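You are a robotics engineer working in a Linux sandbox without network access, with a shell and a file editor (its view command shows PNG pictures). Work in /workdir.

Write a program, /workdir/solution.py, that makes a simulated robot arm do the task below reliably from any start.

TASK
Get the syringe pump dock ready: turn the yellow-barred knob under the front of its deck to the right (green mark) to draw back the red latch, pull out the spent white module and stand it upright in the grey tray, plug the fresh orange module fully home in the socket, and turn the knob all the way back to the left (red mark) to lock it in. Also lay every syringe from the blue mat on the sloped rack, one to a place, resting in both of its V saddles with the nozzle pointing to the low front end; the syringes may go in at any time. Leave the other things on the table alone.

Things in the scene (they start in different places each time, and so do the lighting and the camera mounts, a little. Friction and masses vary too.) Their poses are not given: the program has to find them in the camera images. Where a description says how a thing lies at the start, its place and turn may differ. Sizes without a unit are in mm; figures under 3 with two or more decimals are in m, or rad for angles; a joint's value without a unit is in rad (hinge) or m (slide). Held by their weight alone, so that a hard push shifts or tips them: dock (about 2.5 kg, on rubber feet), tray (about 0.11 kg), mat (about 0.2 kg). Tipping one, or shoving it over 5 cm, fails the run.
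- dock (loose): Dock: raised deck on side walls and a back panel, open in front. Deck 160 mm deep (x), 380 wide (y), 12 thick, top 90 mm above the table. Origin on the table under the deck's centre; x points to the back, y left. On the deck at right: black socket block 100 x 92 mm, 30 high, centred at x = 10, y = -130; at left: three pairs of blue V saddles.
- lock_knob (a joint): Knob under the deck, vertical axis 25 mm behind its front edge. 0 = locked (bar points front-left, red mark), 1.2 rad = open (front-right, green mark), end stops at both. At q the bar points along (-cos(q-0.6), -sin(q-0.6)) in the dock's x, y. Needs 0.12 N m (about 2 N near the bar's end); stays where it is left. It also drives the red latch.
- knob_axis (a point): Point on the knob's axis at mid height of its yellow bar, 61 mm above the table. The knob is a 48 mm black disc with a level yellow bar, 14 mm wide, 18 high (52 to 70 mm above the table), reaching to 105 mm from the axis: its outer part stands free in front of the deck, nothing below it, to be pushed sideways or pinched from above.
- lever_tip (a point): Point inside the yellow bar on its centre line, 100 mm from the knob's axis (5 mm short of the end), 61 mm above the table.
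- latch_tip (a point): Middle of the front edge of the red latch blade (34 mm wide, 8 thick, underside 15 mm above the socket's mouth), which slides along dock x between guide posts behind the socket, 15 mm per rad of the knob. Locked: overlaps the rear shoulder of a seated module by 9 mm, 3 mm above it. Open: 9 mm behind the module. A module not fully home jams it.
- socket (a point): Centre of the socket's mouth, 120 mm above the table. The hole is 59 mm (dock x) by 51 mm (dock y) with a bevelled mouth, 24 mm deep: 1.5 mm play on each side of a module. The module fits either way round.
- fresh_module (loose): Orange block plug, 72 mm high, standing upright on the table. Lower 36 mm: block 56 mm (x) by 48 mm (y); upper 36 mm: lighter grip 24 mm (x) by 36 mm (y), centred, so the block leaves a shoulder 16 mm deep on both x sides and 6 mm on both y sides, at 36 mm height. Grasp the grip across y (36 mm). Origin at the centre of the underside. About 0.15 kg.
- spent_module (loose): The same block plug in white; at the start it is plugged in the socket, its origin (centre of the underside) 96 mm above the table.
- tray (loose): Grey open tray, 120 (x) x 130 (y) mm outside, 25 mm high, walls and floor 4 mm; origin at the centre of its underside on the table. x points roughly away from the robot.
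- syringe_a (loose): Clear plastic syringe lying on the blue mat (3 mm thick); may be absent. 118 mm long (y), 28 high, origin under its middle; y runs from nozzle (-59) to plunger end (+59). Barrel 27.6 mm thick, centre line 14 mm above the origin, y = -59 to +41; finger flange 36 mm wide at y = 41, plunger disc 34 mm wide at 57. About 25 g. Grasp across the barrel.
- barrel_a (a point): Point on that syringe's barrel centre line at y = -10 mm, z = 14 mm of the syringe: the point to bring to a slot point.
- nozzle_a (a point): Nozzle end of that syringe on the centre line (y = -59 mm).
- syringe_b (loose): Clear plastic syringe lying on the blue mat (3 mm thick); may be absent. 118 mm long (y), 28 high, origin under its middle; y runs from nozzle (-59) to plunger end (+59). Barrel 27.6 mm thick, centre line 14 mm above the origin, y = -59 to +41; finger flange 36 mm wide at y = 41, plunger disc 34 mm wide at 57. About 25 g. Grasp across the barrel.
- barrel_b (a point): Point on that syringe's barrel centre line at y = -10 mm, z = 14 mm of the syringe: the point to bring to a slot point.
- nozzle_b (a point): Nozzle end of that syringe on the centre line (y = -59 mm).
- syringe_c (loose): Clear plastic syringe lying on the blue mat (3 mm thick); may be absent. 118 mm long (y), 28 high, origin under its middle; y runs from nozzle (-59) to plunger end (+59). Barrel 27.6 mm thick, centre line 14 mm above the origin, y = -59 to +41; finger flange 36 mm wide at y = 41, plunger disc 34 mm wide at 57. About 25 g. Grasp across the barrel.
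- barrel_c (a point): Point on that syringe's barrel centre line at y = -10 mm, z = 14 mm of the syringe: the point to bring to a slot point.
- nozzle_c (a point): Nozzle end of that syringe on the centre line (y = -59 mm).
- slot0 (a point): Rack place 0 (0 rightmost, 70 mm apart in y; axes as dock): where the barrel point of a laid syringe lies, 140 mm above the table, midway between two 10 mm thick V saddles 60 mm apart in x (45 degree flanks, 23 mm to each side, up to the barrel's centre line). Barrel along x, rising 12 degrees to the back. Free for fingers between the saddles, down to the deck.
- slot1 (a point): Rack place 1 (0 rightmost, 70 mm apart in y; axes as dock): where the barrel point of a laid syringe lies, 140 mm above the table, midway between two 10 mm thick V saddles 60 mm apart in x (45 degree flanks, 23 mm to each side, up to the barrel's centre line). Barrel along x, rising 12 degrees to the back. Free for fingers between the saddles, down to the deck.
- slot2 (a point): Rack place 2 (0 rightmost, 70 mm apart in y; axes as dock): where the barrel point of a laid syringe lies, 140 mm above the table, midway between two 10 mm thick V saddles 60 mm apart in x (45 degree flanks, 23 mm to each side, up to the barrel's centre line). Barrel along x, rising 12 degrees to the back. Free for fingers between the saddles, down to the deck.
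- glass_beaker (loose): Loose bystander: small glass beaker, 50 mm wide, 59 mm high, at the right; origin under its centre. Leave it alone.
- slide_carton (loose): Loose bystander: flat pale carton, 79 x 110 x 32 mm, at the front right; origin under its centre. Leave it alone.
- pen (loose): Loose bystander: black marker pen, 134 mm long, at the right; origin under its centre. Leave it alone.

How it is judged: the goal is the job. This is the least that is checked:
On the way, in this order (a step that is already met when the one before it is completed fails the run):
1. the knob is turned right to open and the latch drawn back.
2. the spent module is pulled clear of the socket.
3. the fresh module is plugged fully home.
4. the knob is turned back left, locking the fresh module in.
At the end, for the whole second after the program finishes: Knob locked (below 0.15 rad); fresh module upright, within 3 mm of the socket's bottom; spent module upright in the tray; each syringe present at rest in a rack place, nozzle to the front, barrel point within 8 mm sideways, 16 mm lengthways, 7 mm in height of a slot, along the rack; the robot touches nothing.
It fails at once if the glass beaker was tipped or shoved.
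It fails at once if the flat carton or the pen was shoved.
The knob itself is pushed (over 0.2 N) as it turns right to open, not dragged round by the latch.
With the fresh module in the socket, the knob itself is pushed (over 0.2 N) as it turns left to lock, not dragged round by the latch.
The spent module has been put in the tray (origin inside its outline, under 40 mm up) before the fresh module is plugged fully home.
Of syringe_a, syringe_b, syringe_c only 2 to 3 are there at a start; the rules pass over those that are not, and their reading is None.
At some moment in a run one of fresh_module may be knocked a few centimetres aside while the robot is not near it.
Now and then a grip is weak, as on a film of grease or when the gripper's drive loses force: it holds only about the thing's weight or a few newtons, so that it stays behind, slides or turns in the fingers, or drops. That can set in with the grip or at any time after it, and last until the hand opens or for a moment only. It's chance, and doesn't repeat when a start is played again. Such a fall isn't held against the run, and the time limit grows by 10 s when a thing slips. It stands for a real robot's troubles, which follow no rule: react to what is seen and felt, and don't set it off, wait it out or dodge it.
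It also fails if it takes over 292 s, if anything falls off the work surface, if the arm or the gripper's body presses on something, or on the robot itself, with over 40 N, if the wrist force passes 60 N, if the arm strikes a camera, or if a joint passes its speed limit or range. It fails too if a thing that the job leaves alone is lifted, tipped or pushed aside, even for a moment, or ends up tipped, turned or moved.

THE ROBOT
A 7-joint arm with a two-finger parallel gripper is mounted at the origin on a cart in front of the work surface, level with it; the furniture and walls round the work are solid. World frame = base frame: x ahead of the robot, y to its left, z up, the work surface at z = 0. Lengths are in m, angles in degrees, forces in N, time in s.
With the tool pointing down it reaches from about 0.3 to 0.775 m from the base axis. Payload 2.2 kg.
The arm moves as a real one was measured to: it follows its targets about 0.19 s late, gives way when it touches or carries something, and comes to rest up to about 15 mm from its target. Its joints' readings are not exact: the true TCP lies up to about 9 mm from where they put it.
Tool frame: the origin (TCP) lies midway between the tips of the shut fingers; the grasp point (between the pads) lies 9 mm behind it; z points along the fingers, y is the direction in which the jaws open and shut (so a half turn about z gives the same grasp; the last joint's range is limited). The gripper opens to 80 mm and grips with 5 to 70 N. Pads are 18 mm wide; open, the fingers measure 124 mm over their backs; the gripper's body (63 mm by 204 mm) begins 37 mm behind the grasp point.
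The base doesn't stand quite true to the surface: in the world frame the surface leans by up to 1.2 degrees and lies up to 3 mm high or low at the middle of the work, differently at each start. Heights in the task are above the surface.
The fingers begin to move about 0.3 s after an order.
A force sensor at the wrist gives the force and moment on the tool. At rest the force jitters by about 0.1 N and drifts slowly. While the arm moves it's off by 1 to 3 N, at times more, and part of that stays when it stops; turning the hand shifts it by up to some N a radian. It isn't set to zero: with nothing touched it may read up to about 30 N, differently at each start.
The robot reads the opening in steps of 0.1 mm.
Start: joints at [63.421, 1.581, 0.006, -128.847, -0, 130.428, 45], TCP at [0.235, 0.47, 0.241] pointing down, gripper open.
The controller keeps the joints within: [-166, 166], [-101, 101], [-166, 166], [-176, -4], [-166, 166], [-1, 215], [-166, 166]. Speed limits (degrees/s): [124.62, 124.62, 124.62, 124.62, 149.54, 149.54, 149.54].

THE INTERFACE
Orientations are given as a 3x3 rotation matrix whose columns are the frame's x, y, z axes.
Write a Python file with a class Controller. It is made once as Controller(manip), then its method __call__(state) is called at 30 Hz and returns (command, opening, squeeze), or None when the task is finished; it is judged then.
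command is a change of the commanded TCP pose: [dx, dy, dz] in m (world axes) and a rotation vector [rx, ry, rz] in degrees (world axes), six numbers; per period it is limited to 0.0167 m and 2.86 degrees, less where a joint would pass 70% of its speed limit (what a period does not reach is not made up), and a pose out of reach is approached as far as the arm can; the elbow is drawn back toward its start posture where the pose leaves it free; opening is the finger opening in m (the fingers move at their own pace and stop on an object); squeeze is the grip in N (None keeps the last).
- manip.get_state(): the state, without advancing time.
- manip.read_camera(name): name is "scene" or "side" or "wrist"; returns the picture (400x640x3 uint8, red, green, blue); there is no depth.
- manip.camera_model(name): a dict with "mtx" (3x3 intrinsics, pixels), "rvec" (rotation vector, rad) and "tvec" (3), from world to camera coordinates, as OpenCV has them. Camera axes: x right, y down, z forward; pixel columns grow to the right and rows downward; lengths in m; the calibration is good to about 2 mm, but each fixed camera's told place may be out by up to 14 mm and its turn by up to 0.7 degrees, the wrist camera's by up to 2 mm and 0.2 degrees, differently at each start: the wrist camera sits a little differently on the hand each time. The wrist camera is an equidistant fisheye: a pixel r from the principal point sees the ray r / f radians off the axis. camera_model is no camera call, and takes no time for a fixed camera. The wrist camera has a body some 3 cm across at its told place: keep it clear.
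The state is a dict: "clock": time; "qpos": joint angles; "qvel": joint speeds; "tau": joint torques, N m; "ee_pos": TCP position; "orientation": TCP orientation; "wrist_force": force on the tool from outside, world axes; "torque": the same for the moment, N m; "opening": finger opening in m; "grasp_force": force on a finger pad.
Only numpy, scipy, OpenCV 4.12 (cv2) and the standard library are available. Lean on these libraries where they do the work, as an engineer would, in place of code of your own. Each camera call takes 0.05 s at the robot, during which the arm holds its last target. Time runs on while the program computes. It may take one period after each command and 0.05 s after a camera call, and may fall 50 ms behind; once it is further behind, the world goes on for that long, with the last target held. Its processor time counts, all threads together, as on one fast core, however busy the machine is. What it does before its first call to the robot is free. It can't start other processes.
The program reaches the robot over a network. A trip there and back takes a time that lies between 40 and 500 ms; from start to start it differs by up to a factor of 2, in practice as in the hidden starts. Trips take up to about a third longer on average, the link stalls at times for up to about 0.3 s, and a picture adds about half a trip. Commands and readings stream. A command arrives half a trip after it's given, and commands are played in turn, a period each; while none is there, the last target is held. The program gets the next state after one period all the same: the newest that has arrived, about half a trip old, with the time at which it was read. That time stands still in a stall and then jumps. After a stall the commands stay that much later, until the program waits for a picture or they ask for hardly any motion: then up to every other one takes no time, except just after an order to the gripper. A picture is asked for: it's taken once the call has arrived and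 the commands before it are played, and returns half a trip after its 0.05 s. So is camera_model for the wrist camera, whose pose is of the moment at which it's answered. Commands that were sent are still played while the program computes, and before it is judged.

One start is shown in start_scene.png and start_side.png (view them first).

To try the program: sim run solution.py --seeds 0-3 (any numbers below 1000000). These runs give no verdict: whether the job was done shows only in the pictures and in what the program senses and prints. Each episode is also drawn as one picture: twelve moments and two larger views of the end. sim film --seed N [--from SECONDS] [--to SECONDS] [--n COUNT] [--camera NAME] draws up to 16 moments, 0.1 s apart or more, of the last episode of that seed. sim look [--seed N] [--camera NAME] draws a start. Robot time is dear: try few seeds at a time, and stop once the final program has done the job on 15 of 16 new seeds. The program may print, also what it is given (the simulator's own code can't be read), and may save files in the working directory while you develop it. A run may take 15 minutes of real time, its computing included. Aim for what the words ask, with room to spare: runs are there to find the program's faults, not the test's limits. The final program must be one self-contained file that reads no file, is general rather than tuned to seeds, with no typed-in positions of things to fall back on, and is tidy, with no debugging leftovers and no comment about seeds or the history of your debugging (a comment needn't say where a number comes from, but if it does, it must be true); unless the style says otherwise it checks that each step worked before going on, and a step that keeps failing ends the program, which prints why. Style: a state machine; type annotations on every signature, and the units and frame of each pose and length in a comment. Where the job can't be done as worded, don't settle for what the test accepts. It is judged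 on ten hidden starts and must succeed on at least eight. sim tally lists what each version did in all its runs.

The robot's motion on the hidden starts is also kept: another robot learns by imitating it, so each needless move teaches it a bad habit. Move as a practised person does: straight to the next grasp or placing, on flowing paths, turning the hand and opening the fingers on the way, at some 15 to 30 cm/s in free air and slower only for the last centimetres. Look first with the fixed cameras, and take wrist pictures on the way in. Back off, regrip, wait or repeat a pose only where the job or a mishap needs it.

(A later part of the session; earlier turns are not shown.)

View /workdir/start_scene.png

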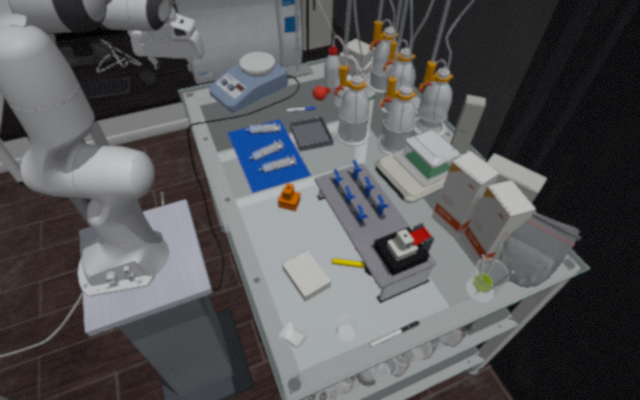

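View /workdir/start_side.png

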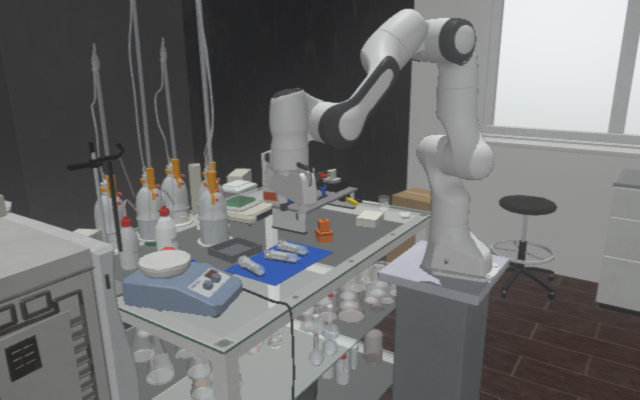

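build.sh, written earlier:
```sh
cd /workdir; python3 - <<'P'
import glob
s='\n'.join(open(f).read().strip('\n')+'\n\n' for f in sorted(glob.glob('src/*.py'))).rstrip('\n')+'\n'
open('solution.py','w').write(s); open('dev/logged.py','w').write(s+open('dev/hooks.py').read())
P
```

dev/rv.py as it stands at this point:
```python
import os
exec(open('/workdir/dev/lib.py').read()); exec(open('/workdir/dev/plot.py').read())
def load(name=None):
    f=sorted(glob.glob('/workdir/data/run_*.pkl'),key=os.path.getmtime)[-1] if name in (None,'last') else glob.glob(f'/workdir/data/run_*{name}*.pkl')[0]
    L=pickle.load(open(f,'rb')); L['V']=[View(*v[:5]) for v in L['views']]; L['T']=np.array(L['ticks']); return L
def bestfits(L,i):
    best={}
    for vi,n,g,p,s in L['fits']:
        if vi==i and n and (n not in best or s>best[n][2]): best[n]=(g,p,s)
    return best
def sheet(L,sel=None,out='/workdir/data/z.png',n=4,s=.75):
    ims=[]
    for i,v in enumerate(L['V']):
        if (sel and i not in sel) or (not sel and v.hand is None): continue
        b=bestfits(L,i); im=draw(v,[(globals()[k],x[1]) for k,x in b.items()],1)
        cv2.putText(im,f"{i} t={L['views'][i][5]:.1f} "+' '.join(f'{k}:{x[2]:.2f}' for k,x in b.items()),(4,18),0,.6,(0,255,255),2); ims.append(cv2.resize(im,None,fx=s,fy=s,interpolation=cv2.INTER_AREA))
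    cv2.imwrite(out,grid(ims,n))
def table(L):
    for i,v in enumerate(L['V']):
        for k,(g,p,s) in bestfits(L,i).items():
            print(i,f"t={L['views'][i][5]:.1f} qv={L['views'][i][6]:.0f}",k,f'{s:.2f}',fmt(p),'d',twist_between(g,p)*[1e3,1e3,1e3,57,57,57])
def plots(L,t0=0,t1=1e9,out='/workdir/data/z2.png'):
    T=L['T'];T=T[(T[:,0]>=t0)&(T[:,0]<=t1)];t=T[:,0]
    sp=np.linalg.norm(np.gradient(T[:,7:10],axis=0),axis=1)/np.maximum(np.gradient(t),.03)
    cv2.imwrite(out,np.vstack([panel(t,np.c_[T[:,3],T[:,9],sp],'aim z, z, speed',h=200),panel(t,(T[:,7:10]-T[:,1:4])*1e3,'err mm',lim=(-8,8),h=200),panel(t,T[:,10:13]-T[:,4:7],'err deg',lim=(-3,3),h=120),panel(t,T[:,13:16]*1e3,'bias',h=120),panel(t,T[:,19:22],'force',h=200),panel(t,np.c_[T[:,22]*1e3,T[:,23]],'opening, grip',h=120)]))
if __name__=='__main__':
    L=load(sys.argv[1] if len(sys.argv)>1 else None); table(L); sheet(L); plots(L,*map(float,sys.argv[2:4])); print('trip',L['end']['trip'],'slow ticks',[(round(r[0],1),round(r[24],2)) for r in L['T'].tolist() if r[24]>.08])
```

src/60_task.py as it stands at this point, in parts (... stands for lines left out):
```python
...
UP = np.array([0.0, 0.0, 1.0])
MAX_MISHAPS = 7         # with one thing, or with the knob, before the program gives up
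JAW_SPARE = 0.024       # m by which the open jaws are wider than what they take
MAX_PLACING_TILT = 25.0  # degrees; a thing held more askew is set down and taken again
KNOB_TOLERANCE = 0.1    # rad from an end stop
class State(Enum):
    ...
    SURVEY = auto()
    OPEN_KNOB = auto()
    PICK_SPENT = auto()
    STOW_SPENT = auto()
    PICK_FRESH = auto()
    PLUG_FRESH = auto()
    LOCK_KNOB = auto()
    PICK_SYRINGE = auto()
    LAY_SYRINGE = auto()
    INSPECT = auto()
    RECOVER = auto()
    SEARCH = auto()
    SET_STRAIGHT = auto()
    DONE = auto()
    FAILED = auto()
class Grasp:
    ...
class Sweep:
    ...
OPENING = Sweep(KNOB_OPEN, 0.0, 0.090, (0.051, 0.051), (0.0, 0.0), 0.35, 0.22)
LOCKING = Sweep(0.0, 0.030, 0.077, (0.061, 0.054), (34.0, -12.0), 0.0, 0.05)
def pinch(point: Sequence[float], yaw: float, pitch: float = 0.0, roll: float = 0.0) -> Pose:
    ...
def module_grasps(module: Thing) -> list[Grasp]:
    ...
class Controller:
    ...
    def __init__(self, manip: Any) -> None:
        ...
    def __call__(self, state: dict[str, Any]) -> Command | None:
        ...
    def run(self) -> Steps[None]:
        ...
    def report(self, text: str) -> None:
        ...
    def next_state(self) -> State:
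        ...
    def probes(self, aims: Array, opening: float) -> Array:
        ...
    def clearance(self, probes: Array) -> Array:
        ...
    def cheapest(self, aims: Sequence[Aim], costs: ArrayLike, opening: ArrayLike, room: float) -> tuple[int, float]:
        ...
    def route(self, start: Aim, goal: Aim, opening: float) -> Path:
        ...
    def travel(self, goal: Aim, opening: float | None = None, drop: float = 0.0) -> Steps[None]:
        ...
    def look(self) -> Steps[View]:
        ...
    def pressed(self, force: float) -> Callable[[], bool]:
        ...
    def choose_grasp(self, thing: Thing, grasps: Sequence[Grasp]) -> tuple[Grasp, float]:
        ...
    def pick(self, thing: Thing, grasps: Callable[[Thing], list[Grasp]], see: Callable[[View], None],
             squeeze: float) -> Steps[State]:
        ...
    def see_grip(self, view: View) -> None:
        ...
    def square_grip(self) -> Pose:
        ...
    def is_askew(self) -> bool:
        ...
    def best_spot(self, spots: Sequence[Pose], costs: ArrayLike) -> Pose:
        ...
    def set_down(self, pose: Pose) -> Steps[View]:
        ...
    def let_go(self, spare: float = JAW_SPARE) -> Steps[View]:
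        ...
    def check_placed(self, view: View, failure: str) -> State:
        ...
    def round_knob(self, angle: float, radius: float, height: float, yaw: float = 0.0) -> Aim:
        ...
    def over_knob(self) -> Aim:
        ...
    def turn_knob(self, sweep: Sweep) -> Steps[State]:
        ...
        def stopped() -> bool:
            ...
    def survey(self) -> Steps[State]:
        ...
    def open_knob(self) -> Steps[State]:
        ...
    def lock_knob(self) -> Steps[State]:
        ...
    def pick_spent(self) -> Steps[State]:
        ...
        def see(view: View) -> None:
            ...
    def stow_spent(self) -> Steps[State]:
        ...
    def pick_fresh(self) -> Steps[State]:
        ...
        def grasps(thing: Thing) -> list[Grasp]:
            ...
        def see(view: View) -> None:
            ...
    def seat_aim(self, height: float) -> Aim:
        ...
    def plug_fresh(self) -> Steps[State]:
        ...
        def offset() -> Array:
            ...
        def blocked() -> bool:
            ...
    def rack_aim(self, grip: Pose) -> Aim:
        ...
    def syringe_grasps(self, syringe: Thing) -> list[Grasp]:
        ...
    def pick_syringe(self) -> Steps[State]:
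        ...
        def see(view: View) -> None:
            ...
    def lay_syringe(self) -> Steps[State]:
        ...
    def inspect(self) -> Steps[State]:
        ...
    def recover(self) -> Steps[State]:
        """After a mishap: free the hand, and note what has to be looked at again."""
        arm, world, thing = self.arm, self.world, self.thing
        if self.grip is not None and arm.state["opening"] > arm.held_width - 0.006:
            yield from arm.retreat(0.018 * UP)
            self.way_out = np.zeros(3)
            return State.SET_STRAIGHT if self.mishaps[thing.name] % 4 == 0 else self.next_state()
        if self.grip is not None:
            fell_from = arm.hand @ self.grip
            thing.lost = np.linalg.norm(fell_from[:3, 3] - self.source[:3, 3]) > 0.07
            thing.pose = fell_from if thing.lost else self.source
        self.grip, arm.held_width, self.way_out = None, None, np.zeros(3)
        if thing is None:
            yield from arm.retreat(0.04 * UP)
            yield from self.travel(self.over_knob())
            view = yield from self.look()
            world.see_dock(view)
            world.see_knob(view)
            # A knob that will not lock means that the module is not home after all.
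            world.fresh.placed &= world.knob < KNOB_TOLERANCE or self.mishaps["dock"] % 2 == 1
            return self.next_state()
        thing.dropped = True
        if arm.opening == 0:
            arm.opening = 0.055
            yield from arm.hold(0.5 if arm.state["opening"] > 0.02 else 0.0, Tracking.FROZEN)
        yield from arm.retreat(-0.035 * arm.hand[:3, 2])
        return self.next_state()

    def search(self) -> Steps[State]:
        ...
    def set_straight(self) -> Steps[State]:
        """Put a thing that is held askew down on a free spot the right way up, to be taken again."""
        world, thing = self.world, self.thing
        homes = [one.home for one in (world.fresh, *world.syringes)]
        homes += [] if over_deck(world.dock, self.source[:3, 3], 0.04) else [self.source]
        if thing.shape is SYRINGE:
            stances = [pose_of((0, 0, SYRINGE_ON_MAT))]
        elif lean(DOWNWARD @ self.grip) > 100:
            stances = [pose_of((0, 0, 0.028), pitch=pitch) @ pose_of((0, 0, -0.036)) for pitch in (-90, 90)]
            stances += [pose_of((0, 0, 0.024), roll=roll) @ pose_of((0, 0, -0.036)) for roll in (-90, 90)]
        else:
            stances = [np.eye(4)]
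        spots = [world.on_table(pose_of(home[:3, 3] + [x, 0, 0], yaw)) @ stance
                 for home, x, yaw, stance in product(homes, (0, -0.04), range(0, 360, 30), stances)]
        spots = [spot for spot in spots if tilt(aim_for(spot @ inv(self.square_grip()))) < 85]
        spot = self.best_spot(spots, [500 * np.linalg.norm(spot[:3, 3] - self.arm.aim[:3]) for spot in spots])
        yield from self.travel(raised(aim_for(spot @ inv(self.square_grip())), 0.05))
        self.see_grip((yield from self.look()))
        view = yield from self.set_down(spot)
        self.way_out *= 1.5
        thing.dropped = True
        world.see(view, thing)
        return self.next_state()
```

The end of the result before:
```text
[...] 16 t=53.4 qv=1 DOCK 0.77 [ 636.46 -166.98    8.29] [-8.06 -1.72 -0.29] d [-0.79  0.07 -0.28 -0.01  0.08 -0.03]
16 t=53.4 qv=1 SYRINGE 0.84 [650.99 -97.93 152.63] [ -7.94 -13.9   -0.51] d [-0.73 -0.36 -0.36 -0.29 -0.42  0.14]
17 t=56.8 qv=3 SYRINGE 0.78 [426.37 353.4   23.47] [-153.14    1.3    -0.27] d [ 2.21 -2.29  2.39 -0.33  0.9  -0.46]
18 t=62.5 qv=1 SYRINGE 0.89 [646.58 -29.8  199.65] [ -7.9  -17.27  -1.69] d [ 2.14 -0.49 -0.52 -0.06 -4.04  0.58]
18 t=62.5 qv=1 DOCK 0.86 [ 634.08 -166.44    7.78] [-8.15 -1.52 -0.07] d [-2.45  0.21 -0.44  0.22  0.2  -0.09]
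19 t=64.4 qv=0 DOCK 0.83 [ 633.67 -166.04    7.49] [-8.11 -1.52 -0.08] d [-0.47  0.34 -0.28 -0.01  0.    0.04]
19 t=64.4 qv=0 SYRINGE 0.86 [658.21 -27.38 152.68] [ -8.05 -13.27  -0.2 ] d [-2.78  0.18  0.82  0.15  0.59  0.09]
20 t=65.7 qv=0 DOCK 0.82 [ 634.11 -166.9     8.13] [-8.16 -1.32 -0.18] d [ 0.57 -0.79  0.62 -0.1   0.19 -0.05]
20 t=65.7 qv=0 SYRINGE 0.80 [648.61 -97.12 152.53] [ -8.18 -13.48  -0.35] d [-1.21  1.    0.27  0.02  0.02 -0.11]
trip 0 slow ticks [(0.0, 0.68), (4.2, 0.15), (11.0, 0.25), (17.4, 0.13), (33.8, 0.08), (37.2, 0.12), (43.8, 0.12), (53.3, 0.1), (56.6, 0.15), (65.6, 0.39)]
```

```bash
cd /workdir && cat > dev/w.py <<'E'
exec(open('dev/rv.py').read().split("if __name__")[0])
for f in sorted(glob.glob('data/run_*.pkl'),key=os.path.getmtime)[-int(sys.argv[1]):]:
    L=pickle.load(open(f,'rb')); T=np.array(L['ticks']); t,op,g=T[:,0],T[:,22],T[:,23]
    on=(g>0.01)&(op>0.015); i=0; print(f)
    while i<len(t):
        if on[i]:
            j=i
            while j<len(t) and on[j]: j+=1
            if j-i>8: print('   %.1f-%.1f'%(t[i],t[j-1]),'w %.0f'%(np.median(op[i:j])*1e3),' '.join('%.3g'%x for x in g[i:j:12]))
            i=j
        i+=1
E
python3 dev/w.py 9
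```

```text
data/run_216416288_2305.pkl
   12.1-19.3 w 36 0.11 45 45 45 45 45 45 45 45 45 45 45 45 45 45 45 45 45
   25.0-31.0 w 36 0.0288 44.9 45 45 45 45 45 45 45 45 45 45 45 45
data/run_216757517_2398.pkl
   10.8-17.5 w 36 4.27 45 45 45 45 45 45 45 45 45 45 45 45 45 45 45 45
   23.1-40.5 w 36 45.1 45 45 45 45 45 28.8 28.8 28.8 28.8 28.8 28.8 28.8 28.8 28.8 28.8 28.8 28.8 45 45 45 45 45 45 45 45 45 45 45 45 45 45 45 45 45 45 45 45 45 45
data/run_217590320_2565.pkl
   11.0-17.5 w 36 0.144 60 60 60 60 60 60 60 60 60 60 60 60 60 60 60
   21.9-29.5 w 36 1.45 31.2 31.2 31.2 31.2 31.2 31.2 31.2 31.2 31.2 31.2 31.2 31.2 31.2 31.2 31.2 31.2 31.2 60
   38.9-43.8 w 27 25 25 25 25 25 25 25 25 25 25 25 11.6
data/run_218177284_2814.pkl
   11.4-18.2 w 36 0.738 60 60 60 60 60 60 60 60 60 13.6 60 60 60 60 60
   23.2-33.9 w 24 60 60 60 60 60 60 60 60 60 60 60 60 60 60 60 60 60 60 60 60 60 60 60 60 60 60
   44.0-48.3 w 27 0.0778 25 25 25 25 25 25 25 25 25 25
   53.9-58.3 w 27 0.0499 25 25 25 25 25 25 25 25 25 25
data/run_218188208_2812.pkl
   10.9-17.7 w 36 0.283 9.42 60 60 60 60 60 60 60 60 60 60 60 60 60 60 60
   22.5-29.3 w 36 0.135 60 60 60 60 60 60 60 60 60 60 60 60 60 60 59.9 59.9
   39.8-40.5 w 27 0.163 1.38 1.43
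   44.1-48.7 w 27 25 25 25 25 25 25 25 25 25 25 25 0.0825
   53.8-58.1 w 27 0.0111 25 25 25 25 25 25 25 25 25 2.84
data/run_218232731_2808.pkl
   11.5-18.2 w 36 2.12 60 60 60 60 60 60 60 60 60 60 60 60 60 60 60 0.159
   23.6-30.5 w 36 0.0373 60 60 60 60 60 60 60 60 60 60 60 60 60 60 60 60
   40.6-44.9 w 27 25 25 25 25 25 25 25 25 25 25 25
   51.8-57.6 w 27 0.0367 25 25 25 25 25 25 25 25 25 25 25 25 25
   64.2-65.0 w 27 24.7 1.87
   68.6-74.2 w 27 25 25 25 25 25 25 25 25 25 25 25 25 25 25
data/run_218587732_3087.pkl
   11.3-18.2 w 36 0.144 60 60 60 60 60 60 60 60 60 60 60 60 60 60 60
   23.3-30.6 w 24 60 60 60 60 60 60 60 60 60 60 60 60 60 60 60 60 60 60
   33.7-36.1 w 30 0.824 1.01 1.27 1.16 1.21 1.18
   40.9-45.1 w 27 0.0721 25 25 25 25 25 25 25 25 25 25
   50.6-55.1 w 27 0.0902 25 25 25 25 25 25 25 25 25 25
data/run_218608273_3084.pkl
   11.6-18.4 w 36 0.26 60 60 60 60 60 60 60 60 60 60 60 60 60 60 60 60
   23.6-31.9 w 36 60 60 60 60 60 60 60 60 60 60 60 60 60 60 60 60 60 60 60 60 60
   35.0-37.4 w 30 0.85 0.96 1.23 1.14 1.18 0.93
   42.5-47.5 w 27 25 25 25 25 25 25 25 25 25 25 25 25
   54.2-58.6 w 27 0.0332 24.9 24.9 24.9 24.9 24.9 24.9 24.9 24.9 24.9 24.9
data/run_218619766_3086.pkl
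   10.9-17.1 w 36 60 60 60 60 60 60 60 60 60 60 60 60 60 60 60 60
   21.9-28.9 w 36 59.9 59.9 59.9 40.2 40.2 40.2 40.2 40.2 40.2 40.2 40.2 40.2 40.2 40.2 40.2 40.2 40.2 60
   32.2-34.7 w 30 0.875 1.03 1.24 0.982 1.8 1.13
   39.1-43.6 w 27 25 10.1 10.1 10.1 10.1 10.1 10.1 10.1 10.1 10.1 10.1
   48.8-53.1 w 27 0.0254 25 25 25 25 25 25 25 25 25 25
   58.5-63.9 w 27 25 25 25 25 25 25 25 25 25 25 25 25 25 25
```

```bash
cd /workdir && cat > dev/kin2.py <<'E'
"""Lying things: plans for righting."""
exec(open('/workdir/dev/kin.py').read().split("if __name__")[0])
def scenario(k,verbose=False):
    rng=np.random.default_rng(k); seed=k%40; which=('spent','fresh')[k%2]; done={}
    def hook(m,c,st):
        w=c.world; th=getattr(w,which)
        if not done and c.thing is th and st['s'].startswith('PICK') and c.grip is None and (which=='spent' or w.spent.placed):
            pass
    _ns=Controller.next_state
    def ns(c):
        w=c.world; th=getattr(w,which); s=_ns(c)
        if not done and s is (State.PICK_SPENT if which=='spent' else State.PICK_FRESH):
            a,b=(w.seat[:3,3],w.tray[:3,3]) if which=='spent' else (th.home[:3,3],w.seat[:3,3])
            for _ in range(500):
                p=a+(b-a)*rng.random()+rng.normal(0,.05,3); p[2]=.09 if over_deck(w.dock,p) else 0
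                P=resting_poses(th,p); i=rng.integers(12,len(P)) if rng.random()<.3 else rng.integers(12,len(P)-12); P=P[i]
                d=w.distance(carry(P,th.hull.points)+[0,0,.006],th).min()
                if d>0.001 and p[0]<w.dock[0,3]+.06: break
            th.pose=P; th.dropped=True; done['p']=(np.round(carry(inv(w.dock),th.centre)*1e3),'lean %.0f dir %.0f'%(lean(P),np.degrees(np.arctan2(P[1,2],P[0,2]))))
        if done and th.placed: return State.DONE
        return s
    Controller.next_state=ns
    try: out,end,c=simulate(seed,verbose=verbose)
    finally: Controller.next_state=_ns
    i=[j for j,o in enumerate(out) if o[0]=='PICK_'+which.upper()][0]; o=out[i:]
    print(k,which,*done['p'],end[1],'|',' '.join('%s(%.0fs c%d l%.0f v%.1f y%.0f p%.0f r%.0f)'%(x[0][:6],x[1],x[3]*1e3,x[4],x[6],x[8],x[9],x[10]) for x in o[:-1]),'cpu %.1f'%max(x[7] for x in o),flush=True)
for k in map(int,sys.argv[1:]):
    try: scenario(k,len(sys.argv)==2)
    except Exception as e:
        import traceback; print(k,traceback.format_exc()[-400:])
E
export OMP_NUM_THREADS=1 OPENBLAS_NUM_THREADS=1; for i in 0 1 2 3; do python3 dev/kin2.py $(seq $((i*10)) $((i*10+9))) > data/k$i.txt 2>&1 & done; wait; cat data/k?.txt | cut -c1-330
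```

```text
0 spent [ 21. 255.  23.] lean 90 dir 15 DONE | PICK_S(5s c-59 l49 v0.5 y15 p15 r-0) SET_ST(5s c-56 l-1 v1.0 y-31 p-75 r1) PICK_S(5s c3 l-2 v5.4 y60 p-0 r0) cpu 0.1
1 fresh [-68. 291.  26.] lean 90 dir -165 DONE | PICK_F(5s c-8 l-3 v1.2 y15 p-30 r0) SET_ST(5s c-6 l-55 v1.4 y61 p60 r1) PICK_F(4s c6 l-58 v0.5 y60 p-0 r0) cpu 0.1
2 spent [ 29. 251.  22.] lean 90 dir -120 DONE | PICK_S(5s c-23 l45 v0.3 y60 p-15 r0) SET_ST(5s c-20 l53 v0.5 y120 p75 r-0) PICK_S(5s c-11 l55 v0.4 y30 p-0 r0) cpu 0.3
3 fresh [-241.  103.   28.] lean 90 dir -75 DONE | PICK_F(5s c10 l30 v0.3 y105 p-45 r0) SET_ST(5s c5 l2 v1.3 y90 p45 r0) PICK_F(4s c40 l2 v0.7 y90 p0 r0) cpu 0.1
4 spent [ 61. 246.  27.] lean 90 dir -90 DONE | PICK_S(5s c-11 l36 v0.3 y90 p-15 r0) SET_ST(5s c-20 l49 v0.6 y120 p75 r-0) PICK_S(4s c-11 l49 v0.6 y120 p15 r-0) cpu 0.2
5 fresh [-136.   97.   28.] lean 90 dir 75 DONE | PICK_F(5s c-32 l26 v0.4 y75 p15 r0) SET_ST(5s c-32 l19 v1.4 y60 p-75 r0) PICK_F(4s c9 l12 v1.0 y60 p0 r0) cpu 0.1
6 spent [ 16. 251.  36.] lean 180 dir 30 DONE | PICK_S(5s c-2 l51 v0.4 y-60 p15 r0) SET_ST(5s c-6 l-17 v1.1 y-30 p-75 r0) PICK_S(4s c-33 l-4 v1.4 y-30 p15 r0) SET_ST(5s c-33 l2 v1.2 y-30 p-75 r0) PICK_S(4s c3 l3 v0.9 y-30 p-15 r0) cpu 0.2
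7 fresh [-157.   81.   24.] lean 90 dir 120 DONE | PICK_F(5s c9 l15 v0.9 y120 p45 r-0) SET_ST(5s c5 l14 v1.3 y60 p-45 r0) PICK_F(4s c11 l7 v2.0 y-30 p0 r-0) cpu 0.1
8 spent [ 15. 288.  24.] lean 90 dir 45 DONE | PICK_S(5s c-61 l37 v0.4 y45 p15 r-0) SET_ST(5s c-59 l-34 v0.7 y-30 p-75 r-0) PICK_S(5s c4 l-38 v1.8 y60 p0 r0) cpu 0.3
9 fresh [-145.  165.   27.] lean 90 dir 105 DONE | PICK_F(7s c8 l-24 v1.4 y-75 p-45 r0) SET_ST(5s c3 l-43 v0.9 y-60 p45 r0) PICK_F(4s c21 l-44 v0.4 y-60 p0 r0) cpu 0.2
10 spent [ 85. 302.  25.] lean 90 dir 90 DONE | PICK_S(5s c-81 l45 v0.3 y90 p15 r0) SET_ST(6s c-67 l-45 v0.7 y-31 p-75 r1) PICK_S(5s c1 l-38 v1.8 y60 p-15 r0) cpu 0.1
11 fresh [-129.  129.   25.] lean 90 dir -150 DONE | PICK_F(5s c8 l20 v0.6 y30 p-45 r0) SET_ST(5s c2 l21 v1.0 y120 p45 r0) PICK_F(4s c10 l20 v0.6 y30 p0 r-0) cpu 0.1
12 spent [-68. 220.  27.] lean 90 dir -165 DONE | PICK_S(4s c-18 l-5 v2.5 y15 p-45 r0) SET_ST(5s c-18 l-17510 v1177.7 y90 p45 r0) PICK_S(4s c8 l-16649 v0.7 y90 p-0 r0) cpu 0.1
13 fresh [-171.  -70.   24.] lean 90 dir -105 DONE | PICK_F(6s c-1 l36 v0.3 y75 p-60 r0) SET_ST(5s c-1 l30 v1.1 y60 p30 r0) PICK_F(4s c7 l28 v0.3 y-30 p0 r0) cpu 0.2
14 spent [-26. 241.  28.] lean 90 dir 120 DONE | PICK_S(5s c0 l9 v2.4 y-60 p-45 r0) SET_ST(5s c-8 l5 v0.7 y-60 p45 r-0) PICK_S(4s c12 l21 v0.7 y-60 p0 r-0) cpu 0.1
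15 fresh [-119.  181.   27.] lean 90 dir -90 DONE | PICK_F(5s c-33 l40 v0.3 y90 p-15 r0) SET_ST(5s c-33 l32 v1.0 y90 p75 r0) PICK_F(4s c-11 l22 v0.8 y90 p-0 r0) cpu 0.1
16 spent [ 33. 252.  29.] lean 90 dir -30 DONE | PICK_S(5s c-30 l44 v0.4 y-30 p15 r-0) SET_ST(5s c-30 l1 v1.2 y-30 p-75 r-0) PICK_S(4s c3 l2 v1.0 y-30 p0 r-0) cpu 0.2
17 fresh [-142.  -16.   28.] lean 90 dir -15 DONE | PICK_F(5s c-30 l25 v0.3 y165 p-15 r0) SET_ST(5s c-29 l14 v1.9 y91 p75 r1) PICK_F(4s c-10 l18 v0.9 y90 p-0 r0) cpu 0.1
18 spent [ 51. 281.  26.] lean 90 dir 90 DONE | PICK_S(5s c-65 l36 v0.3 y90 p15 r-0) SET_ST(5s c-61 l-51 v0.7 y-29 p-75 r-1) PICK_S(5s c-3 l-44 v1.5 y60 p0 r-0) cpu 0.1
19 fresh [-219.   22.   25.] lean 90 dir 135 DONE | PICK_F(4s c9 l15 v0.9 y135 p30 r-0) SET_ST(5s c5 l14 v2.1 y90 p-60 r0) PICK_F(5s c23 l11 v1.7 y-0 p0 r-0) cpu 0.1
20 spent [ 17. 254.  23.] lean 90 dir -75 DONE | PICK_S(5s c-38 l31 v0.5 y105 p-45 r0) SET_ST(5s c-44 l-3 v1.8 y180 p45 r-0) PICK_S(4s c0 l-2 v0.8 y180 p-0 r-0) cpu 0.2
21 fresh [-128.   25.   37.] lean 180 dir 60 DONE | PICK_F(4s c10 l-13 v1.4 y150 p45 r0) SET_ST(5s c5 l-12 v0.7 y60 p-45 r0) PICK_F(4s c-27 l30 v1.1 y60 p15 r0) SET_ST(5s c-27 l29 v1.1 y60 p-75 r0) PICK_F(4s c9 l28 v0.8 y60 p0 r0) cpu 0.2
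22 spent [ 38. 315.  23.] lean 90 dir 180 DONE | PICK_S(5s c0 l17 v1.0 y0 p-30 r0) SET_ST(6s c-5 l17 v1.2 y150 p60 r-0) PICK_S(5s c-14 l40 v0.6 y60 p-15 r0) cpu 0.3
23 fresh [-128.   84.   27.] lean 90 dir 90 DONE | PICK_F(5s c-33 l36 v0.3 y90 p15 r0) SET_ST(5s c-33 l31 v0.9 y90 p-75 r0) PICK_F(4s c29 l18 v0.7 y90 p-0 r0) cpu 0.1
24 spent [-100.  343.   23.] lean 90 dir 60 DONE | PICK_S(5s c0 l32 v0.3 y60 p15 r-0) SET_ST(5s c-4 l-41 v0.6 y-30 p-75 r0) PICK_S(5s c4 l-43 v2.7 y60 p-0 r0) cpu 0.1
25 fresh [-113.   47.   25.] lean 90 dir 75 DONE | PICK_F(5s c-35 l30 v0.4 y75 p15 r-0) SET_ST(5s c-35 l25 v1.2 y60 p-75 r-0) PICK_F(5s c22 l-3 v5.1 y-30 p-0 r-0) cpu 0.1
26 spent [-125.  213.   26.] lean 90 dir -15 DONE | PICK_S(6s c-11 l34 v0.4 y165 p-15 r0) SET_ST(5s c-18 l22 v2.0 y120 p75 r-0) PICK_S(4s c-11 l17 v1.1 y120 p-0 r-0) cpu 0.1
27 fresh [-206.  144.   27.] lean 90 dir -45 DONE | PICK_F(5s c1 l24 v0.4 y135 p-15 r0) SET_ST(5s c-19 l12 v2.1 y120 p75 r0) PICK_F(4s c-11 l14 v1.1 y120 p-0 r0) cpu 0.1
28 spent [-39. 317.  35.] lean 180 dir -60 DONE | PICK_S(5s c0 l24 v0.3 y30 p-30 r-0) SET_ST(6s c-16 l24 v0.7 y150 p60 r-0) PICK_S(4s c-39 l46 v1.1 y150 p-15 r-0) SET_ST(5s c-38 l43 v0.8 y90 p75 r0) PICK_S(4s c-10 l42 v0.5 y90 p-0 r0) cpu 0.3
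29 fresh [-164.  153.   36.] lean 180 dir 15 DONE | PICK_F(5s c8 l33 v0.8 y105 p60 r-0) SET_ST(5s c5 l19 v1.4 y90 p-30 r0) PICK_F(4s c20 l16 v1.3 y90 p30 r0) SET_ST(5s c5 l16 v1.5 y90 p-60 r0) PICK_F(4s c32 l14 v0.8 y90 p-0 r0) cpu 0.2
30 spent [  9. 252.  22.] lean 90 dir -15 DONE | PICK_S(5s c-48 l43 v0.4 y-15 p15 r-0) SET_ST(5s c-36 l3 v1.2 y-31 p-75 r1) PICK_S(5s c4 l-28 v2.6 y60 p-0 r0) cpu 0.3
31 fresh [-118.  -45.   28.] lean 90 dir -90 DONE | PICK_F(5s c-32 l31 v0.3 y90 p-15 r0) SET_ST(5s c-32 l25 v1.2 y120 p75 r0) PICK_F(5s c-9 l30 v0.4 y30 p0 r0) cpu 0.1
32 spent [ 25. 428.  27.] lean 90 dir -150 DONE | PICK_S(5s c-1 l2 v0.9 y30 p-45 r0) SET_ST(6s c0 l-50 v2.4 y180 p45 r-0) cpu 0.1
33 fresh [-171.   87.   27.] lean 90 dir -135 DONE | PICK_F(5s c9 l22 v0.4 y45 p-45 r0) SET_ST(5s c4 l27 v1.0 y120 p45 r-0) PICK_F(4s c8 l25 v1.2 y120 p-0 r-0) cpu 0.1
34 spent [ 16. 269.  29.] lean 90 dir -15 DONE | PICK_S(5s c-72 l44 v0.4 y-15 p15 r0) SET_ST(5s c-57 l3 v1.2 y-29 p-75 r-1) PICK_S(4s c6 l4 v0.8 y-30 p-15 r-0) cpu 0.1
35 fresh [-137.   90.   23.] lean 90 dir 75 DONE | PICK_F(5s c-37 l37 v0.4 y75 p15 r-0) SET_ST(5s c-38 l30 v1.0 y60 p-75 r0) PICK_F(5s c23 l15 v3.6 y-30 p0 r0) cpu 0.1
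36 spent [-44. 247.  23.] lean 90 dir -15 DONE | PICK_S(5s c-37 l44 v0.3 y-15 p15 r-0) SET_ST(5s c-37 l4 v1.6 y-31 p-75 r1) PICK_S(5s c3 l-17 v3.2 y60 p-0 r0) cpu 0.2
37 fresh [-124.   48.   29.] lean 90 dir 75 DONE | PICK_F(5s c-32 l31 v0.3 y75 p15 r0) SET_ST(5s c-32 l32 v1.0 y60 p-75 r-0) PICK_F(4s c10 l27 v0.8 y60 p0 r-0) cpu 0.1
38 spent [  9. 267.  23.] lean 90 dir -165 DONE | PICK_S(5s c-35 l37 v0.3 y15 p-15 r0) SET_ST(5s c-35 l37 v0.6 y90 p75 r0) PICK_S(5s c-10 l43 v1.2 y180 p-0 r-0) cpu 0.1
39 fresh [-68.  23. 118.] lean 90 dir -75 DONE | PICK_F(5s c-6 l42 v0.4 y105 p-30 r0) SET_ST(5s c-5 l28 v1.0 y120 p60 r0) PICK_F(4s c9 l27 v1.1 y120 p-0 r0) cpu 0.1
```

```bash
cd /workdir && cat dev/dyn.py dev/lib.py; export OMP_NUM_THREADS=1; python3 dev/kin2.py 5 | cut -c1-200 | tail -30
```

```text
import pickle, numpy as np
from scipy.spatial.transform import Rotation as Rot
from scipy.optimize import least_squares
np.set_printoptions(precision=3,suppress=True,linewidth=200)
DH=[(0,.333,0),(0,0,-90),(0,.316,90),(.0825,0,90),(-.0825,.384,-90),(0,0,90),(.088,0,90)]
def fk(q):
    T=np.eye(4);Z=[];O=[]
    for (a,d,al),t in zip(DH,np.radians(q)):
        al=np.radians(al);ca,sa,c,s=np.cos(al),np.sin(al),np.cos(t),np.sin(t)
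        T=T@np.array([[c,-s,0,a],[s*ca,c*ca,-sa,-sa*d],[s*sa,c*sa,ca,ca*d],[0,0,0,1]]);Z.append(T[:3,2]);O.append(T[:3,3])
    p=T[:3,3]+T[:3,2]*(.107+.1124);Z=np.array(Z);O=np.array(O)
    return p,T[:3,:3]@Rot.from_euler('z',-45,degrees=True).as_matrix(),np.vstack([np.cross(Z,p-O).T,Z.T])
if __name__=='__main__':
    d=pickle.load(open('data/p1_0.pkl','rb'))
    for p in d['pics']:
        if p['cam']!='wrist':continue
        st=p['e'];a,R,J=fk(st['qpos']);L=[l for l in d['log'] if l[0]['clock']<=p['a']['clock']][-1]
        e=np.r_[st['ee_pos']-L[1],Rot.from_matrix(st['orientation']@L[2].T).as_rotvec()]
        print(st['qpos'],(a-st['ee_pos'])*1e3,np.degrees(np.linalg.pinv(J)@e))
import glob,pickle,sys,time
exec(''.join(open(f).read() for f in sorted(glob.glob('/workdir/src/[0-6]*.py'))))
np.set_printoptions(precision=2,suppress=True,linewidth=200)
def cam_pose(cm):
    T=np.eye(4);T[:3,:3]=cv2.Rodrigues(cm['rvec'])[0];T[:3,3]=cm['tvec'];return inv(T)
def probe_views(k):
    out=[]
    for p in pickle.load(open(f'/workdir/data/p1_{k}.pkl','rb'))['pics']:
        H=None
        if p['cam']=='wrist':
            H=np.eye(4);H[:3,:3]=p['e']['orientation'];H[:3,3]=p['e']['ee_pos']
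        out.append(View(p['im'],p['cm']['mtx'],cam_pose(p['cm']),H,p['e']['opening']))
    return out
def fmt(T): return f"{T[:3,3]*1e3} {Rotation.from_matrix(T[:3,:3]).as_euler('ZYX',degrees=True)}"
def draw(view,items,s=2,crop=None,gam=.75):
    im=cv2.resize((255*(view.image[...,::-1]/255.)**gam).astype(np.uint8),None,fx=s,fy=s,interpolation=cv2.INTER_CUBIC)
    allp=[]
    for it in items:
        sh,T=it[:2]
        p=contour(view,sh,T,it[2] if len(it)>2 else ())[0]
        uv=(view.project(carry(T,p))+.5)*s-.5; allp.append(uv)
        for u in uv: cv2.circle(im,tuple(np.round(u*8).astype(int)),9,(0,255,0),-1,cv2.LINE_AA,3)
    if crop:
        a=np.vstack(allp); c=(a.min(0)+a.max(0))/2 if len(a) else np.array([320.,200])*s
        return cv2.getRectSubPix(im,crop,tuple(np.round(c)))
    return im
def grid(ims,n):
    ims=list(ims);ims+=[ims[0]*0]*(-len(ims)%n)
    return np.vstack([np.hstack(ims[i:i+n]) for i in range(0,len(ims),n)])
def ortho(view,T,xr,yr,z,res=.25):
    Y,X=np.meshgrid(np.arange(yr[1],yr[0],-res),np.arange(xr[1],xr[0],-res))
    im=sample((255*(view.image[...,::-1]/255.)**.7).astype(np.uint8),view.project(carry(T,np.stack([X,Y,0*X+z],-1)*MM)))
    for x in range(int(np.ceil(xr[0]/20))*20,xr[1],20):
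        r=int((xr[1]-x)/res);im[r:r+1,::4]=(0,255,255);cv2.putText(im,str(x),(0,r),0,.4,(0,255,255))
    for y in range(int(np.ceil(yr[0]/20))*20,yr[1],20):
        c=int((yr[1]-y)/res);im[::4,c:c+1]=(0,255,255);cv2.putText(im,str(y),(c,12),0,.4,(0,255,255))
    return im
24.16 SET_STRAIGHT [-0.179 -0.068 -0.038  0.046  0.882 -0.328 -0.884] [ -16.973    3.127    9.932 -156.309   48.005  156.415  -76.265]
24.19 SET_STRAIGHT [-0.171 -0.057 -0.084  0.043  0.769 -0.357 -0.799] [ -17.684    2.892    9.583 -156.132   51.841  154.638  -80.25 ]
24.23 SET_STRAIGHT [-0.169 -0.044 -0.118  0.038  0.67  -0.38  -0.724] [ -18.387    2.709    9.093 -155.974   55.18   152.745  -83.86 ]
24.26 SET_STRAIGHT [-0.171 -0.03  -0.142  0.034  0.583 -0.399 -0.658] [ -19.097    2.584    8.503 -155.835   58.087  150.756  -87.142]
24.29 SET_STRAIGHT [-0.175 -0.015 -0.16   0.03   0.508 -0.415 -0.601] [ -19.824    2.522    7.84  -155.712   60.618  148.688  -90.138]
24.33 SET_STRAIGHT [-0.18   0.002 -0.172  0.027  0.443 -0.428 -0.551] [ -20.573    2.53     7.127 -155.6     62.825  146.554  -92.887]
29.22 PICK_FRESH [ 0.185 -0.169  0.213 -0.103 -0.34   0.435  0.581] [ -28.251   -4.108    5.869 -160.753   61.872  144.02   -92.611]
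29.25 PICK_FRESH [ 0.171 -0.146  0.217 -0.099 -0.4    0.419  0.627] [ -27.541   -4.716    6.769 -161.164   59.875  146.107  -89.484]
29.29 PICK_FRESH [ 0.152 -0.125  0.22  -0.096 -0.469  0.398  0.679] [ -26.912   -5.237    7.684 -161.563   57.539  148.093  -86.1  ]
29.32 PICK_FRESH [ 0.127 -0.106  0.225 -0.094 -0.546  0.375  0.736] [ -26.385   -5.679    8.616 -161.954   54.82   149.96   -82.43 ]
29.35 PICK_FRESH [ 0.095 -0.089  0.23  -0.092 -0.631  0.346  0.799] [ -25.99    -6.05     9.573 -162.336   51.676  151.685  -78.449]
29.39 PICK_FRESH [ 0.056 -0.074  0.238 -0.089 -0.723  0.312  0.865] [ -25.758   -6.358   10.563 -162.706   48.07   153.242  -74.135]
29.42 PICK_FRESH [ 0.008 -0.061  0.249 -0.084 -0.821  0.273  0.933] [ -25.725   -6.611   11.599 -163.056   43.979  154.6    -69.482]
29.45 PICK_FRESH [-0.043 -0.047  0.251 -0.073 -0.877  0.218  0.955] [ -25.902   -6.807   12.643 -163.358   39.606  155.686  -64.72 ]
29.49 PICK_FRESH [-0.086 -0.035  0.245 -0.056 -0.89   0.16   0.935] [ -26.262   -6.952   13.662 -163.592   35.172  156.481  -60.057]
29.52 PICK_FRESH [-0.119 -0.025  0.237 -0.039 -0.877  0.107  0.897] [ -26.757   -7.056   14.647 -163.752   30.799  157.017  -55.584]
29.55 PICK_FRESH [-0.138 -0.016  0.224 -0.021 -0.841  0.063  0.843] [ -27.332   -7.123   15.578 -163.839   26.606  157.329  -51.383]
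29.59 PICK_FRESH [-0.144 -0.009  0.206 -0.005 -0.786  0.026  0.776] [ -27.93    -7.16    16.436 -163.858   22.689  157.461  -47.517]
29.62 PICK_FRESH [-0.137 -0.003  0.184  0.009 -0.716 -0.001  0.7  ] [ -28.5     -7.172   17.199 -163.821   19.118  157.455  -44.03 ]
29.65 PICK_FRESH [-0.121  0.002  0.156  0.019 -0.638 -0.021  0.618] [ -29.003   -7.162   17.848 -163.743   15.94   157.351  -40.949]
29.69 PICK_FRESH [-0.099  0.006  0.127  0.025 -0.554 -0.033  0.535] [ -29.412   -7.138   18.374 -163.64    13.178  157.187  -38.284]
  SURVEY          3.8s top 0.242 clear 0.040 lim 15(j4) v 0.27 cpu 0.59  ypr -7 0 -0
  OPEN_KNOB       3.7s top 0.170 clear -0.001 lim 28(j4) v 0.28 cpu 0.02  ypr -7 0 -0
  PICK_SPENT      3.6s top 0.210 clear 0.000 lim 34(j4) v 0.37 cpu 0.02  ypr -7 0 -0
  STOW_SPENT      7.1s top 0.230 clear -0.015 lim 27(j4) v 0.28 cpu 0.25  ypr 175 0 -0
  PICK_FRESH      4.7s top 0.104 clear -0.033 lim 26(j4) v 0.41 cpu 0.05  ypr 75 15 0
  SET_STRAIGHT    4.7s top 0.105 clear -0.033 lim 19(j4) v 1.43 cpu 0.06  ypr 60 -75 0
  PICK_FRESH      4.1s top 0.117 clear 0.010 lim 12(j4) v 0.96 cpu 0.02  ypr 60 0 0
  PLUG_FRESH      6.3s top 0.225 clear -0.014 lim 13(j4) v 0.41 cpu 0.02  ypr -7 0 -0
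5 fresh [-136.   97.   28.] lean 90 dir 75 DONE | PICK_F(5s c-32 l26 v0.4 y75 p15 r0) SET_ST(5s c-32 l19 v1.4 y60 p-75 r0) PICK_F(4s c9 l12 v1.0 y60 p0 r0) cpu 0.1
```

```bash
cd /workdir && cat >> dev/hooks.py <<'E'
# ---- dev-only drop injection: dev/inject holds e.g. "syringes" or "modules"
_INJ=open('/workdir/dev/inject').read().split(); _rng=np.random.default_rng(); _C2=Controller
class Controller(_C2):
    _done=Counter(); _t0=None; _until=-1
    def next_state(self):
        w=self.world
        if 'syringes' in _INJ and 'modules' not in _INJ: w.spent.placed=w.fresh.placed=True
        if 'modules' in _INJ and 'syringes' not in _INJ and w.fresh.placed: return State.DONE
        return super().next_state()
    def __call__(self,st):
        r=super().__call__(st); t=self.thing
        if r is None: return r
        kind=t and ('syringes' if t.shape is SYRINGE else 'modules')
        if self.grip is None: self._t0=None
        elif kind in _INJ and not self._done[t.name] and not self.is_askew():
            if self._t0 is None: self._t0=st['clock']+_rng.uniform(*map(float,_INJ[-2:]))
            if st['clock']>self._t0:
                self._done[t.name]+=1; self._until=st['clock']+.4; self._w=self.arm.held_width; print('%.1f INJECT'%st['clock'],carry(inv(self.world.dock),(self.arm.hand@self.grip)[:3,3])*1e3)
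        if st['clock']<self._until: r=(r[0],self._w+.004,r[2])
        return r
E
python3 - <<'E'
exec(open('dev/edit.py').read())
sub('src/60_task.py',[("""        thing.dropped = True
        if arm.opening == 0:
""","""        thing.dropped = True
        if thing.lost:
            self.way_out = -0.02 * arm.hand[:3, 2]
            return State.SEARCH
        if arm.opening == 0:
""")])
E
echo "syringes 0.7 2.6" > dev/inject; echo 130 > dev/limit; sh build.sh; sim run dev/logged.py --seeds 5,6 2>&1 | tail -150; sim tally | tail -2
```

```text
seed 5: ran (132.83 s, 18.76 s of it while the program computed)
  peaks (forces smoothed over 0.04 s; joint_speed as a share of its limit): {'wrist_N': 14.56, 'joint_speed': 0.7}
  printed:
      0.0 s  SURVEY
      4.8 s  PICK_SYRINGE
      9.4 s  LAY_SYRINGE
    10.5 INJECT [-156.85  334.5    95.96]
     11.6 s  syringe 2: it slipped out of the fingers
     11.6 s  RECOVER
     11.6 s  SEARCH
     13.3 s  PICK_SYRINGE
     17.6 s  syringe 2: the fingers landed on something
     17.6 s  RECOVER
     19.1 s  PICK_SYRINGE
     22.2 s  LAY_SYRINGE
           syringe 2 [  7.52  -0.36   0.89 -23.16  -1.87   0.01] knob 0.04
     27.3 s  PICK_SYRINGE
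     34.2 s  LAY_SYRINGE
    36.5 INJECT [ -9.04  79.4  193.22]
     37.6 s  syringe 3: it slipped out of the fingers
     37.6 s  RECOVER
     37.6 s  SEARCH
     49.7 s  syringe 3: it cannot be found
     49.7 s  RECOVER
     49.7 s  SEARCH
     63.1 s  PICK_SYRINGE
     65.7 s  syringe 3: it is not where it was expected
     65.7 s  RECOVER
     65.7 s  SEARCH
     77.6 s  PICK_SYRINGE
     80.3 s  syringe 3: it is not where it was expected
     80.3 s  RECOVER
     80.3 s  SEARCH
     92.7 s  PICK_SYRINGE
     95.3 s  syringe 3: it is not where it was expected
     95.3 s  RECOVER
     95.3 s  SEARCH
    107.4 s  PICK_SYRINGE
    112.5 s  LAY_SYRINGE
    113.9 s  SET_STRAIGHT
    118.3 s  PICK_SYRINGE
    127.9 s  LAY_SYRINGE
    log /workdir/data/run_219231471_3277.pkl
seed 6: ran (93.84 s, 15.17 s of it while the program computed)
  peaks (forces smoothed over 0.04 s; joint_speed as a share of its limit): {'wrist_N': 2.26, 'joint_speed': 0.37}
  printed:
      0.0 s  SURVEY
      4.6 s  PICK_SYRINGE
      9.0 s  LAY_SYRINGE
    10.2 INJECT [-121.37  268.4   146.02]
     11.3 s  syringe 1: it slipped out of the fingers
     11.3 s  RECOVER
     11.3 s  SEARCH
     24.0 s  syringe 1: it cannot be found
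     24.0 s  RECOVER
     24.0 s  SEARCH
     37.8 s  syringe 1: it cannot be found
     37.8 s  RECOVER
     37.8 s  SEARCH
     51.6 s  syringe 1: it cannot be found
     51.6 s  RECOVER
     51.6 s  SEARCH
     65.5 s  syringe 1: it cannot be found
     65.5 s  RECOVER
     65.5 s  SEARCH
     78.7 s  syringe 1: it cannot be found
     78.7 s  RECOVER
     78.7 s  SEARCH
     92.3 s  syringe 1: it cannot be found
     92.3 s  giving up: SEARCH keeps failing
     92.3 s  FAILED
    log /workdir/data/run_219169615_3276.pkl
seed 5 drawn, picture: /workdir/pics/film_14_5.png
seed 6 drawn, picture: /workdir/pics/film_14_6.png
2 run
version 8, dev/logged.py: 2 runs, on seeds 5-6; peak wrist force 15 N, highest fall 29 mm, largest shift of a thing to be left alone 6 mm
The program as it stands hasn't run.
```

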